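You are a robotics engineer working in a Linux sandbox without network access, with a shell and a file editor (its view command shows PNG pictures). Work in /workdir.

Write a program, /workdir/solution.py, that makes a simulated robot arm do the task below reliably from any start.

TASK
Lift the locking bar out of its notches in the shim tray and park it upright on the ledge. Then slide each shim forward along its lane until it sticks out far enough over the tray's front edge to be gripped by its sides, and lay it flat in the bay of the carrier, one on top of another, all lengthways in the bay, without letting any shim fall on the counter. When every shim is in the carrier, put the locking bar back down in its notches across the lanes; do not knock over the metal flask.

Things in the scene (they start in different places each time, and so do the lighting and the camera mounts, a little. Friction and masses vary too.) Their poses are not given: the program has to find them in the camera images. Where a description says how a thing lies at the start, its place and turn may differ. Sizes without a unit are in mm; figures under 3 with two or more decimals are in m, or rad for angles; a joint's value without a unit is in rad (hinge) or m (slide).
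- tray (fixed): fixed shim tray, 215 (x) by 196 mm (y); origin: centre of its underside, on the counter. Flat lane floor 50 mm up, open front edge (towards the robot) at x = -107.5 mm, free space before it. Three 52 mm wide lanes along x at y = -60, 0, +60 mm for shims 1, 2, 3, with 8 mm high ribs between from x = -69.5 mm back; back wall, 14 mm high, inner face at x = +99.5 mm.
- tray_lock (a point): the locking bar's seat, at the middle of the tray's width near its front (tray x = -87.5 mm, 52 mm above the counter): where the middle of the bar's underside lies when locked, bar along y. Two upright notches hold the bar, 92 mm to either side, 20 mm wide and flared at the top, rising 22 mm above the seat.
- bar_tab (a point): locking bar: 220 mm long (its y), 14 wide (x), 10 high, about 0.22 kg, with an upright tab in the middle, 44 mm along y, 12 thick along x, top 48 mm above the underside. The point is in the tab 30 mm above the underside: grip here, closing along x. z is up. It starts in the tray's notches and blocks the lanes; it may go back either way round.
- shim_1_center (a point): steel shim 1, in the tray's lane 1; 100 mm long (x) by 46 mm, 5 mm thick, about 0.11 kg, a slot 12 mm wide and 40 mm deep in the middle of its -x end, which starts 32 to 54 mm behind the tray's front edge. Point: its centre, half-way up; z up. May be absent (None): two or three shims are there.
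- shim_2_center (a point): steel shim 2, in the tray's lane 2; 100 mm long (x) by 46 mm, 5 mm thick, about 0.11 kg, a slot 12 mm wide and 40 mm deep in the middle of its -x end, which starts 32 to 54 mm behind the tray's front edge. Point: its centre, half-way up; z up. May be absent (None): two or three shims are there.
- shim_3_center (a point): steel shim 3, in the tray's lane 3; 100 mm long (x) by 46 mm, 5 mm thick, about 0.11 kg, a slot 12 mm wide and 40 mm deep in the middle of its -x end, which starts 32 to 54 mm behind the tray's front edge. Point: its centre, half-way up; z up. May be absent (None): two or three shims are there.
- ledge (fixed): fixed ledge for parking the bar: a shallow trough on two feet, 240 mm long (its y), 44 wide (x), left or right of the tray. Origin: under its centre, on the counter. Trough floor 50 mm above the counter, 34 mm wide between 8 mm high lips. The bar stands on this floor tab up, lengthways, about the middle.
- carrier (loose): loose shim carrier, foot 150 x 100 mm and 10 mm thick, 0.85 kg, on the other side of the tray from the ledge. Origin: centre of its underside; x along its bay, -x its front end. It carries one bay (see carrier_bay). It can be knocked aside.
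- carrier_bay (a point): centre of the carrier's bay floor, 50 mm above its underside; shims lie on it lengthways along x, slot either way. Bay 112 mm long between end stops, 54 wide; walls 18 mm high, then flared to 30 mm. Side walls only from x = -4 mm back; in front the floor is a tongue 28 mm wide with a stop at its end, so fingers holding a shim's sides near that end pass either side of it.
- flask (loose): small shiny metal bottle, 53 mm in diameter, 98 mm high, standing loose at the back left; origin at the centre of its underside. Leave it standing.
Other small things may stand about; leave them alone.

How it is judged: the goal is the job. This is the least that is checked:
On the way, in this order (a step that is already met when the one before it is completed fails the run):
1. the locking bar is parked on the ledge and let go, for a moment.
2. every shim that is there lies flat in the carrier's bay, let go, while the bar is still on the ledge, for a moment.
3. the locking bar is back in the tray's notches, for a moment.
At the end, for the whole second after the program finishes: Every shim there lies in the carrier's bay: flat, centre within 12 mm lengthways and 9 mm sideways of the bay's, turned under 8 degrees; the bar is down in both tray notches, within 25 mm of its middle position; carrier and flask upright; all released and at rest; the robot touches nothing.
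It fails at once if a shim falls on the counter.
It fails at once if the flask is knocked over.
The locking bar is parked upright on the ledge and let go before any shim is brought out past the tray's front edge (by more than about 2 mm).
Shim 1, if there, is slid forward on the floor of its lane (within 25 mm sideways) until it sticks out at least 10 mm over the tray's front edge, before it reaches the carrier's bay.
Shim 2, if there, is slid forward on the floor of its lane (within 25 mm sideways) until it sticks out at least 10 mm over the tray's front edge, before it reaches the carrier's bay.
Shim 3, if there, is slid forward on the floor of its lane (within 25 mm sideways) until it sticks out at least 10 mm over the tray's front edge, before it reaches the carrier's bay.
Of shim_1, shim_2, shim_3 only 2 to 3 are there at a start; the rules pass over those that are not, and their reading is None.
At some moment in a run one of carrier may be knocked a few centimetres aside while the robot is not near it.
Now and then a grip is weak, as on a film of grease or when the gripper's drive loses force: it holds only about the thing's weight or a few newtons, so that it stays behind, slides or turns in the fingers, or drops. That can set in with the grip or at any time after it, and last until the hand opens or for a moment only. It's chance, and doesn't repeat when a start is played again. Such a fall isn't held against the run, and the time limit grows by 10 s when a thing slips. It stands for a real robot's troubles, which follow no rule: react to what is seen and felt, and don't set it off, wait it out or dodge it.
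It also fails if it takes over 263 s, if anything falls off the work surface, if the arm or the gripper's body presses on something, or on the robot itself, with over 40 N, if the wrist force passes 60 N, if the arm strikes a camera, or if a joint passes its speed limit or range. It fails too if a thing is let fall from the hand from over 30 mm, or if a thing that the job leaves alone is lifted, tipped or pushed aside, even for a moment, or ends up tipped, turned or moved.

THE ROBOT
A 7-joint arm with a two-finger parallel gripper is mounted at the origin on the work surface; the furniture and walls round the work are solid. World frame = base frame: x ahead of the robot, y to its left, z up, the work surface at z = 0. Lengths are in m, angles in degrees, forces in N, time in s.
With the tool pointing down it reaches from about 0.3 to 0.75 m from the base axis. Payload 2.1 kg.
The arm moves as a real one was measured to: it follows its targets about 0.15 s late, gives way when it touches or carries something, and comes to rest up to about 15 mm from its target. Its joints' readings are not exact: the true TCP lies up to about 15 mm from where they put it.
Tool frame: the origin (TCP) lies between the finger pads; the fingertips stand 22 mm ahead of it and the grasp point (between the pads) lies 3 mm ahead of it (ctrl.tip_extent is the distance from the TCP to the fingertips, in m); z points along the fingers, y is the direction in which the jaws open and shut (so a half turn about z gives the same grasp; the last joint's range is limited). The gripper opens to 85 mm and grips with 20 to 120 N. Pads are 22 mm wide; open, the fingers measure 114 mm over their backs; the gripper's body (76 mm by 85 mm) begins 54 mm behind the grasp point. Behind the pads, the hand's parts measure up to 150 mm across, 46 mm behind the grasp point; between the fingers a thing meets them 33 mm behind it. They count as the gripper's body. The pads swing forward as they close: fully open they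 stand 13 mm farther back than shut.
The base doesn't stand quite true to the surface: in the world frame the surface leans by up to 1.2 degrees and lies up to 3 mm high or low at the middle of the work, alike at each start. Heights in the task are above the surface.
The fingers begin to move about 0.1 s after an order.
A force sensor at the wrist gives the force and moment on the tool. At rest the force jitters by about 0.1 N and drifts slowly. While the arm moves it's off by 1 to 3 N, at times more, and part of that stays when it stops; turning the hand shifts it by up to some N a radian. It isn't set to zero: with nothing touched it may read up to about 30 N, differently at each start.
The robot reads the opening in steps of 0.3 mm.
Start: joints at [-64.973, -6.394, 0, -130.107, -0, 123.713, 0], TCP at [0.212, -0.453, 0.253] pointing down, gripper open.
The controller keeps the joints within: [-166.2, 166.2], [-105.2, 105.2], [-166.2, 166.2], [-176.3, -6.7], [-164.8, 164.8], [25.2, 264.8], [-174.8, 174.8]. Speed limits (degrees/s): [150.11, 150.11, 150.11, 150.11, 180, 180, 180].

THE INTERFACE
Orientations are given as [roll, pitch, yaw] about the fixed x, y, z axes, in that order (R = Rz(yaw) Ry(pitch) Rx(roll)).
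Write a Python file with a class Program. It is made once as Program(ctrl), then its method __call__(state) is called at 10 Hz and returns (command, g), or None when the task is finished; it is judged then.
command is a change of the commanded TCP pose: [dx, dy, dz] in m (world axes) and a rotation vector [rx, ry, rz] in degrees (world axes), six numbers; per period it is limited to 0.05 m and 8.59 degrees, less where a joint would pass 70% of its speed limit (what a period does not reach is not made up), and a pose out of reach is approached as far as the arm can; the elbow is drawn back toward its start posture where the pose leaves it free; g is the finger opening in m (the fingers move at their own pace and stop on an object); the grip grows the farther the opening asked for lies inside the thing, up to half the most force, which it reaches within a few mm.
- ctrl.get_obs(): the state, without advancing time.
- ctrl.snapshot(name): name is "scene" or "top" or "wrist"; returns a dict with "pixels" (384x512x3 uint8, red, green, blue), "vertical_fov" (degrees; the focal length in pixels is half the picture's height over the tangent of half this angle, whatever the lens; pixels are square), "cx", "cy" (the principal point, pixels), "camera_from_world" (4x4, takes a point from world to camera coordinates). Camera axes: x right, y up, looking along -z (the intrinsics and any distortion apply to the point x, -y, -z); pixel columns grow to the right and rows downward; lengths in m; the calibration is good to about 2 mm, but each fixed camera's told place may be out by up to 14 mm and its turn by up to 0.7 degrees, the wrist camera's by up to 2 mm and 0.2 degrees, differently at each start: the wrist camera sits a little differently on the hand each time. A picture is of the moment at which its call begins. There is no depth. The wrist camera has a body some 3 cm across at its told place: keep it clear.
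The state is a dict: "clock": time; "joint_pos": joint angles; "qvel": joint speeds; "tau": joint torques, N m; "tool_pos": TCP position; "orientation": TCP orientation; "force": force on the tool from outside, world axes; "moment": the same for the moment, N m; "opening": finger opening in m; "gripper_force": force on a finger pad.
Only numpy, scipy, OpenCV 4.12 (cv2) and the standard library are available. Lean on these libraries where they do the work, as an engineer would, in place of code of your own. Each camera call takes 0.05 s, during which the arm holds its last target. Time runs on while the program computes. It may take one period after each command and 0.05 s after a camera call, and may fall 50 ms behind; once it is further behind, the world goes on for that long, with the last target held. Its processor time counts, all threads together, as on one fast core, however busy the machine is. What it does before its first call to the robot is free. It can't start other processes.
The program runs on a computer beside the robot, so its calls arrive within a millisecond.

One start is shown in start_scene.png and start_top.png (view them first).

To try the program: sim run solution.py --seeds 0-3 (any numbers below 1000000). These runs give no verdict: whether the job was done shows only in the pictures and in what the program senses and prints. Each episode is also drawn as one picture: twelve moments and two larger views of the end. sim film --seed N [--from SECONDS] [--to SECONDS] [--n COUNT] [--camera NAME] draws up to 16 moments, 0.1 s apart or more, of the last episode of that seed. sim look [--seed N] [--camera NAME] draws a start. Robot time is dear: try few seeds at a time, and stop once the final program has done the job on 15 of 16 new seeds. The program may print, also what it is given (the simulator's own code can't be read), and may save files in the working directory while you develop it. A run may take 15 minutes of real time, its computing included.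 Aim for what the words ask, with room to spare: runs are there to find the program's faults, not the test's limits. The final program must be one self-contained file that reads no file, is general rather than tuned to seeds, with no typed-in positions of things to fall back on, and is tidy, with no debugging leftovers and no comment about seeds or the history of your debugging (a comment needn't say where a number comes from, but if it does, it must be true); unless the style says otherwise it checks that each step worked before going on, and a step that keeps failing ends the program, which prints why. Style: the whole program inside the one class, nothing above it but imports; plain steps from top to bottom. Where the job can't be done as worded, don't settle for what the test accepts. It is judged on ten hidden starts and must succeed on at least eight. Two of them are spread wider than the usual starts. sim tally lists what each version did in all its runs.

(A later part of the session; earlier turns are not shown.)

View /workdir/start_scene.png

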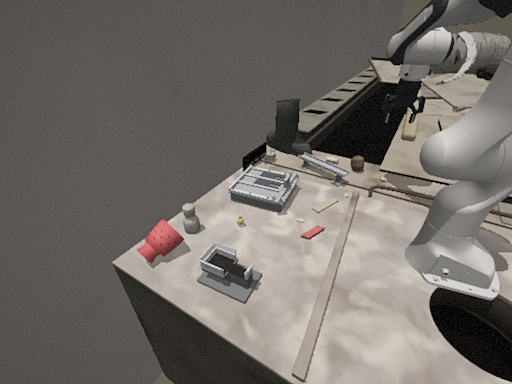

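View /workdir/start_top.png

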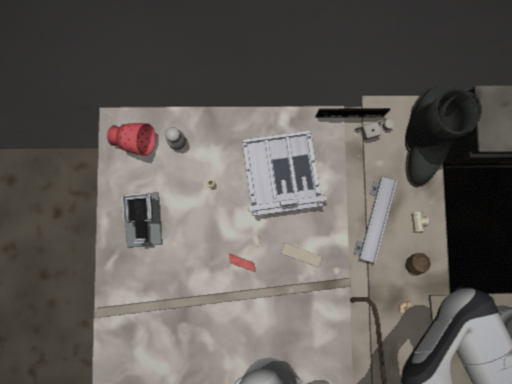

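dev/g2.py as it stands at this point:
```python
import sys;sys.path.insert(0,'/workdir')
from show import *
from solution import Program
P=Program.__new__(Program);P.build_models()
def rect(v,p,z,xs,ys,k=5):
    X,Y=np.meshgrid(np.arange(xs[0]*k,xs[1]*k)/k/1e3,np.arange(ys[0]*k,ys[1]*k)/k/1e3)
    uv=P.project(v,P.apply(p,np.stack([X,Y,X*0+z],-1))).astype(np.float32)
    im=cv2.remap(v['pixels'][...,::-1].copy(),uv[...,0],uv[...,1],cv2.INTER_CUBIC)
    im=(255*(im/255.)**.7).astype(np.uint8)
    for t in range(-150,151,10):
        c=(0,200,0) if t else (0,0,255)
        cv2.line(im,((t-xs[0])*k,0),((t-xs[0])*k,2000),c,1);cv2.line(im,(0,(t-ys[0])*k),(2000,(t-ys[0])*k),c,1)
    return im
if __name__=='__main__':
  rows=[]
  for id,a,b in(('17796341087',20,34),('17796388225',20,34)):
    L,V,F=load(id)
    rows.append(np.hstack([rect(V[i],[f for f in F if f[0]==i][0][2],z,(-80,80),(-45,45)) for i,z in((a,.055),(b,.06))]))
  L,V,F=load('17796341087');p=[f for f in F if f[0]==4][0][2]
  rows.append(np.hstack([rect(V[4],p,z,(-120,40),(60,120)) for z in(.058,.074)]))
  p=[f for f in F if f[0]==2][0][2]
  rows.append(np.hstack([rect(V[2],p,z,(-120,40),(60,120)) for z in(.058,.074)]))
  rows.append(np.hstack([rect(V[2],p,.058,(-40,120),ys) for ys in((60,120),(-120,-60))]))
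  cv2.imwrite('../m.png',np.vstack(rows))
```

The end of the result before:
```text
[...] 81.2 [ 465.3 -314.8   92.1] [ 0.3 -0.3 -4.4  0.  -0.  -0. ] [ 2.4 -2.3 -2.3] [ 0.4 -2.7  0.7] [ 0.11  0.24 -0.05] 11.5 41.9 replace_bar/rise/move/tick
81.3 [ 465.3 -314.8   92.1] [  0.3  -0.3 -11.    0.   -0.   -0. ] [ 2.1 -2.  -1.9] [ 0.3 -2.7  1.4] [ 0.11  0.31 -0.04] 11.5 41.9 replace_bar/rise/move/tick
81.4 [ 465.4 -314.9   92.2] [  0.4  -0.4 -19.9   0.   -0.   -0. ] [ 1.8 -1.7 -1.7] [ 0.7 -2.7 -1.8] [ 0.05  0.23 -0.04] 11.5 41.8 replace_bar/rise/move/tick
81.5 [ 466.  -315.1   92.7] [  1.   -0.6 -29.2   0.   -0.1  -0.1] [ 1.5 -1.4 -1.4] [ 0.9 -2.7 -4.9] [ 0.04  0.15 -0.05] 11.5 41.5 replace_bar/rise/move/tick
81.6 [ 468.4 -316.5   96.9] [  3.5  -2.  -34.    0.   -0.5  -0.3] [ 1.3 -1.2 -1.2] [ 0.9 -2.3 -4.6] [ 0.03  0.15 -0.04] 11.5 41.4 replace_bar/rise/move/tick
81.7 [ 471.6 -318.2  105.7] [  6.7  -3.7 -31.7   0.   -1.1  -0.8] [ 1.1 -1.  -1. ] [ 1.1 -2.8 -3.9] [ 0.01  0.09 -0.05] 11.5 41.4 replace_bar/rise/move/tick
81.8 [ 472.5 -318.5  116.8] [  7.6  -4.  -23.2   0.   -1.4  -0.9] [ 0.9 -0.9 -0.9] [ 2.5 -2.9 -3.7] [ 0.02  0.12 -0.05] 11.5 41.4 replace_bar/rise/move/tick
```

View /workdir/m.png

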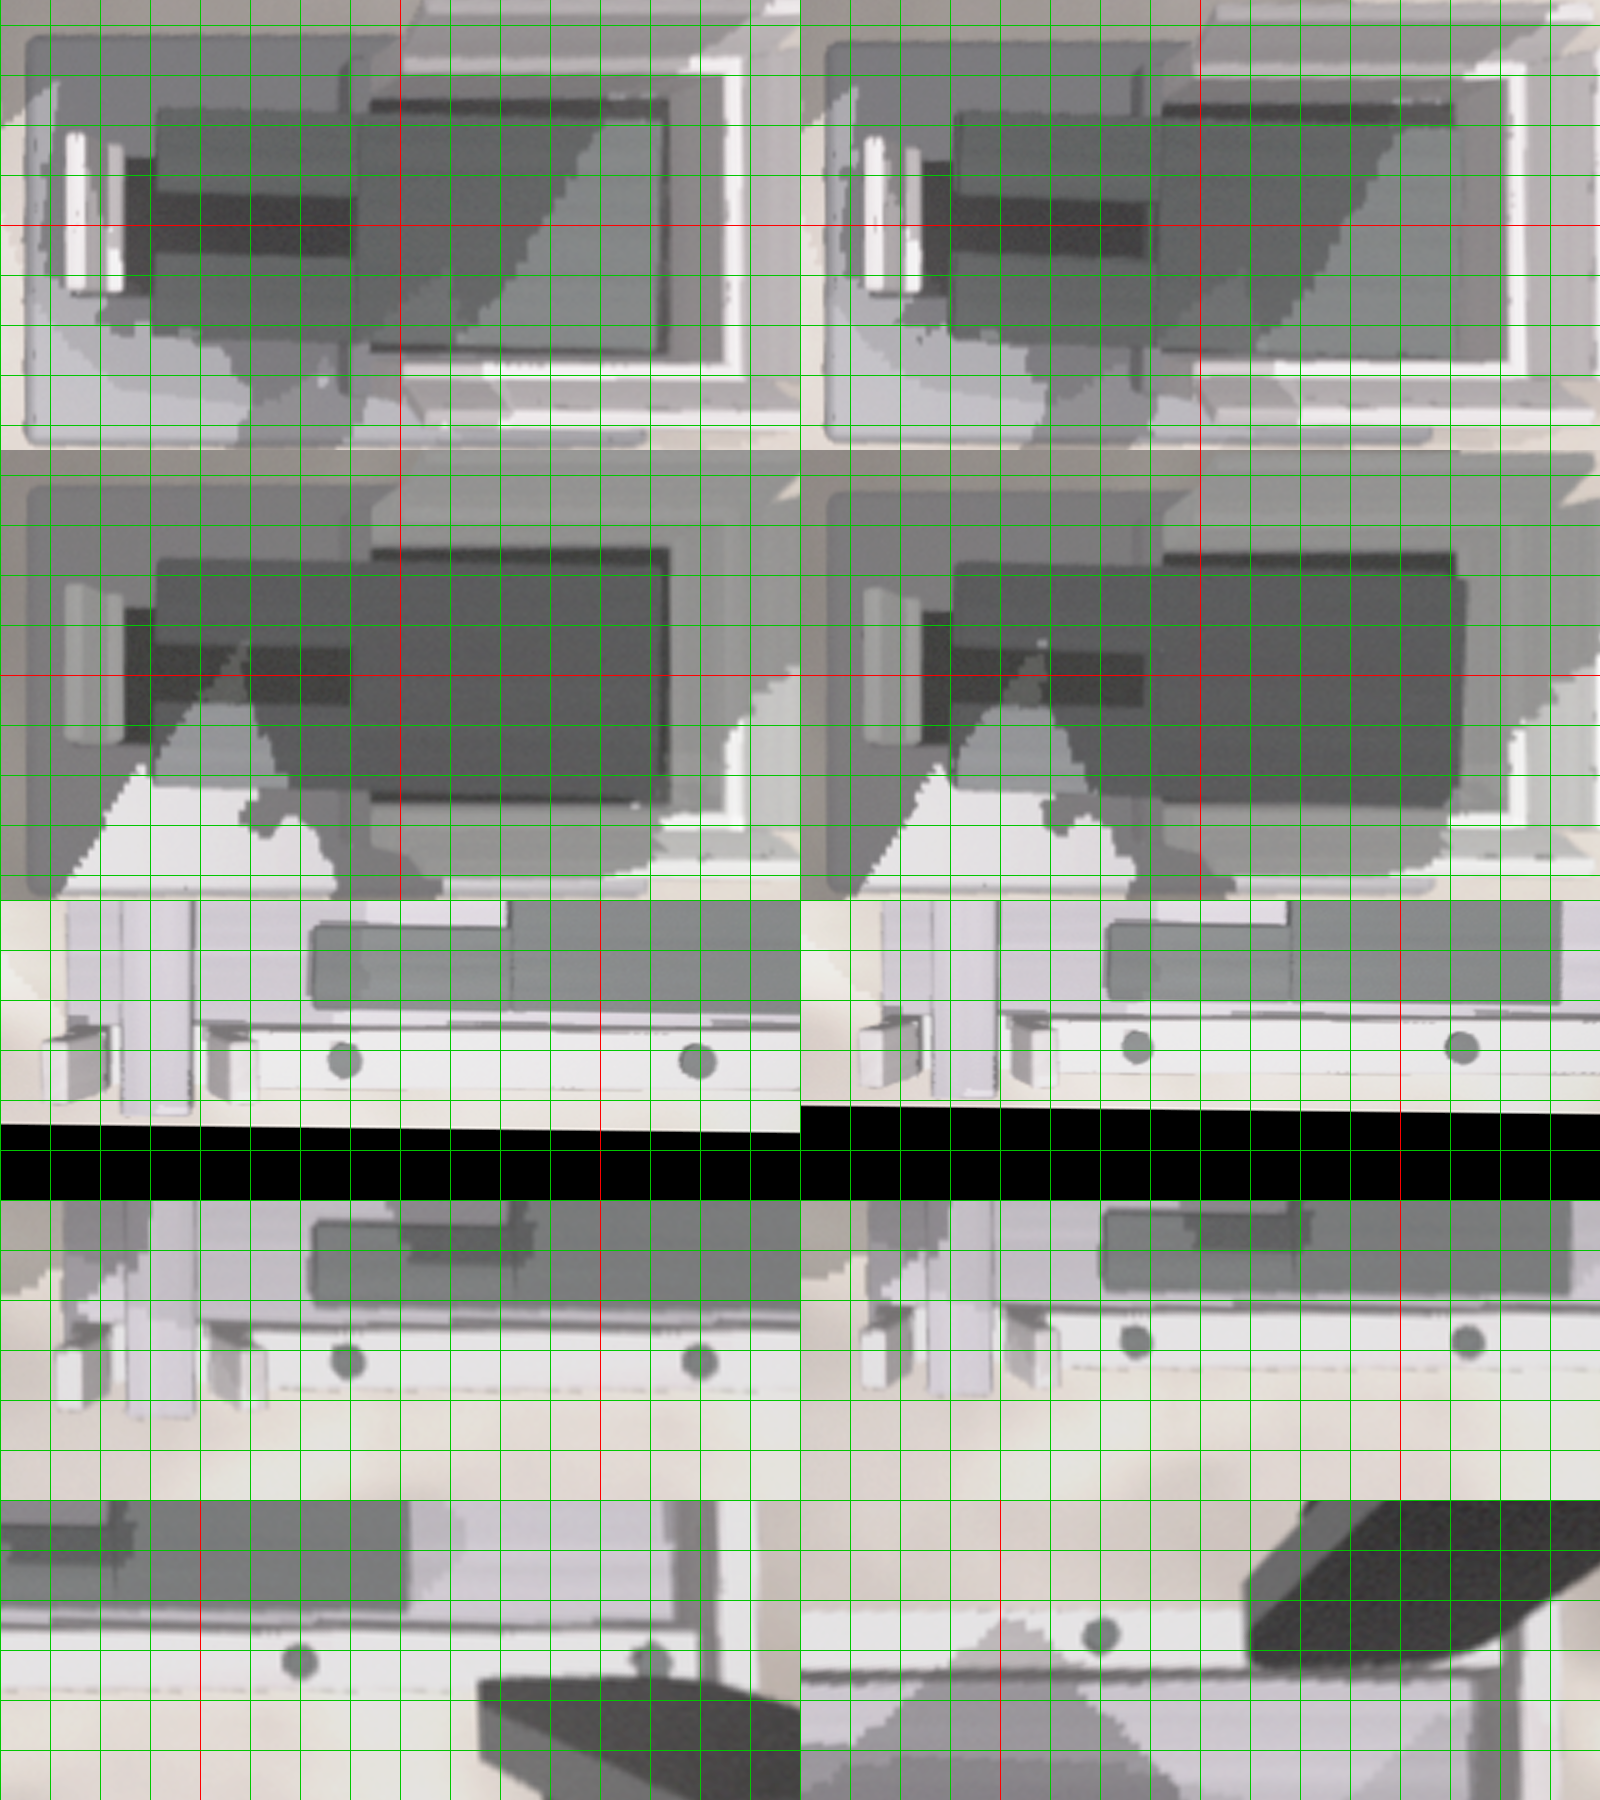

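```bash
cd /workdir/dev; cat > g3.py <<'E'
from g2 import *
ims=[]
for id,idx in (('17796341087',(4,5,6,37,38)),('17796340395',(4,5,6,37,38)),('17796388225',(4,5,6,37,38))):
    L,V,F=load(id)
    ims.append(np.hstack([cv2.resize((255*(V[i]['pixels'][:,150:290,::-1]/255.)**.7).astype(np.uint8)[120:370],None,fx=2.5,fy=2.5,interpolation=cv2.INTER_CUBIC) for i in idx]))
    print(id,[ (round(l['clock'],1),round(l['gripper_force'])) for l in L if l['jaws']==0 and l['opening']>.008 and l['gripper_force']<50 and 'close' not in l['where'] and 'slide' not in l['where']][:20])
cv2.imwrite('../m.png',np.vstack(ims))
E
python3 g3.py
```

View /workdir/m.png

```text
17796341087 []
17796340395 [(81.2, 42), (81.3, 42), (81.4, 42), (81.5, 41), (81.6, 41), (81.7, 41), (81.8, 41), (81.9, 41), (82.0, 41), (82.2, 41), (82.2, 41), (82.3, 41), (82.5, 41), (82.5, 41), (82.7, 41), (82.8, 41), (82.8, 41), (83.0, 41), (83.0, 41), (83.2, 41)]
17796388225 []
```

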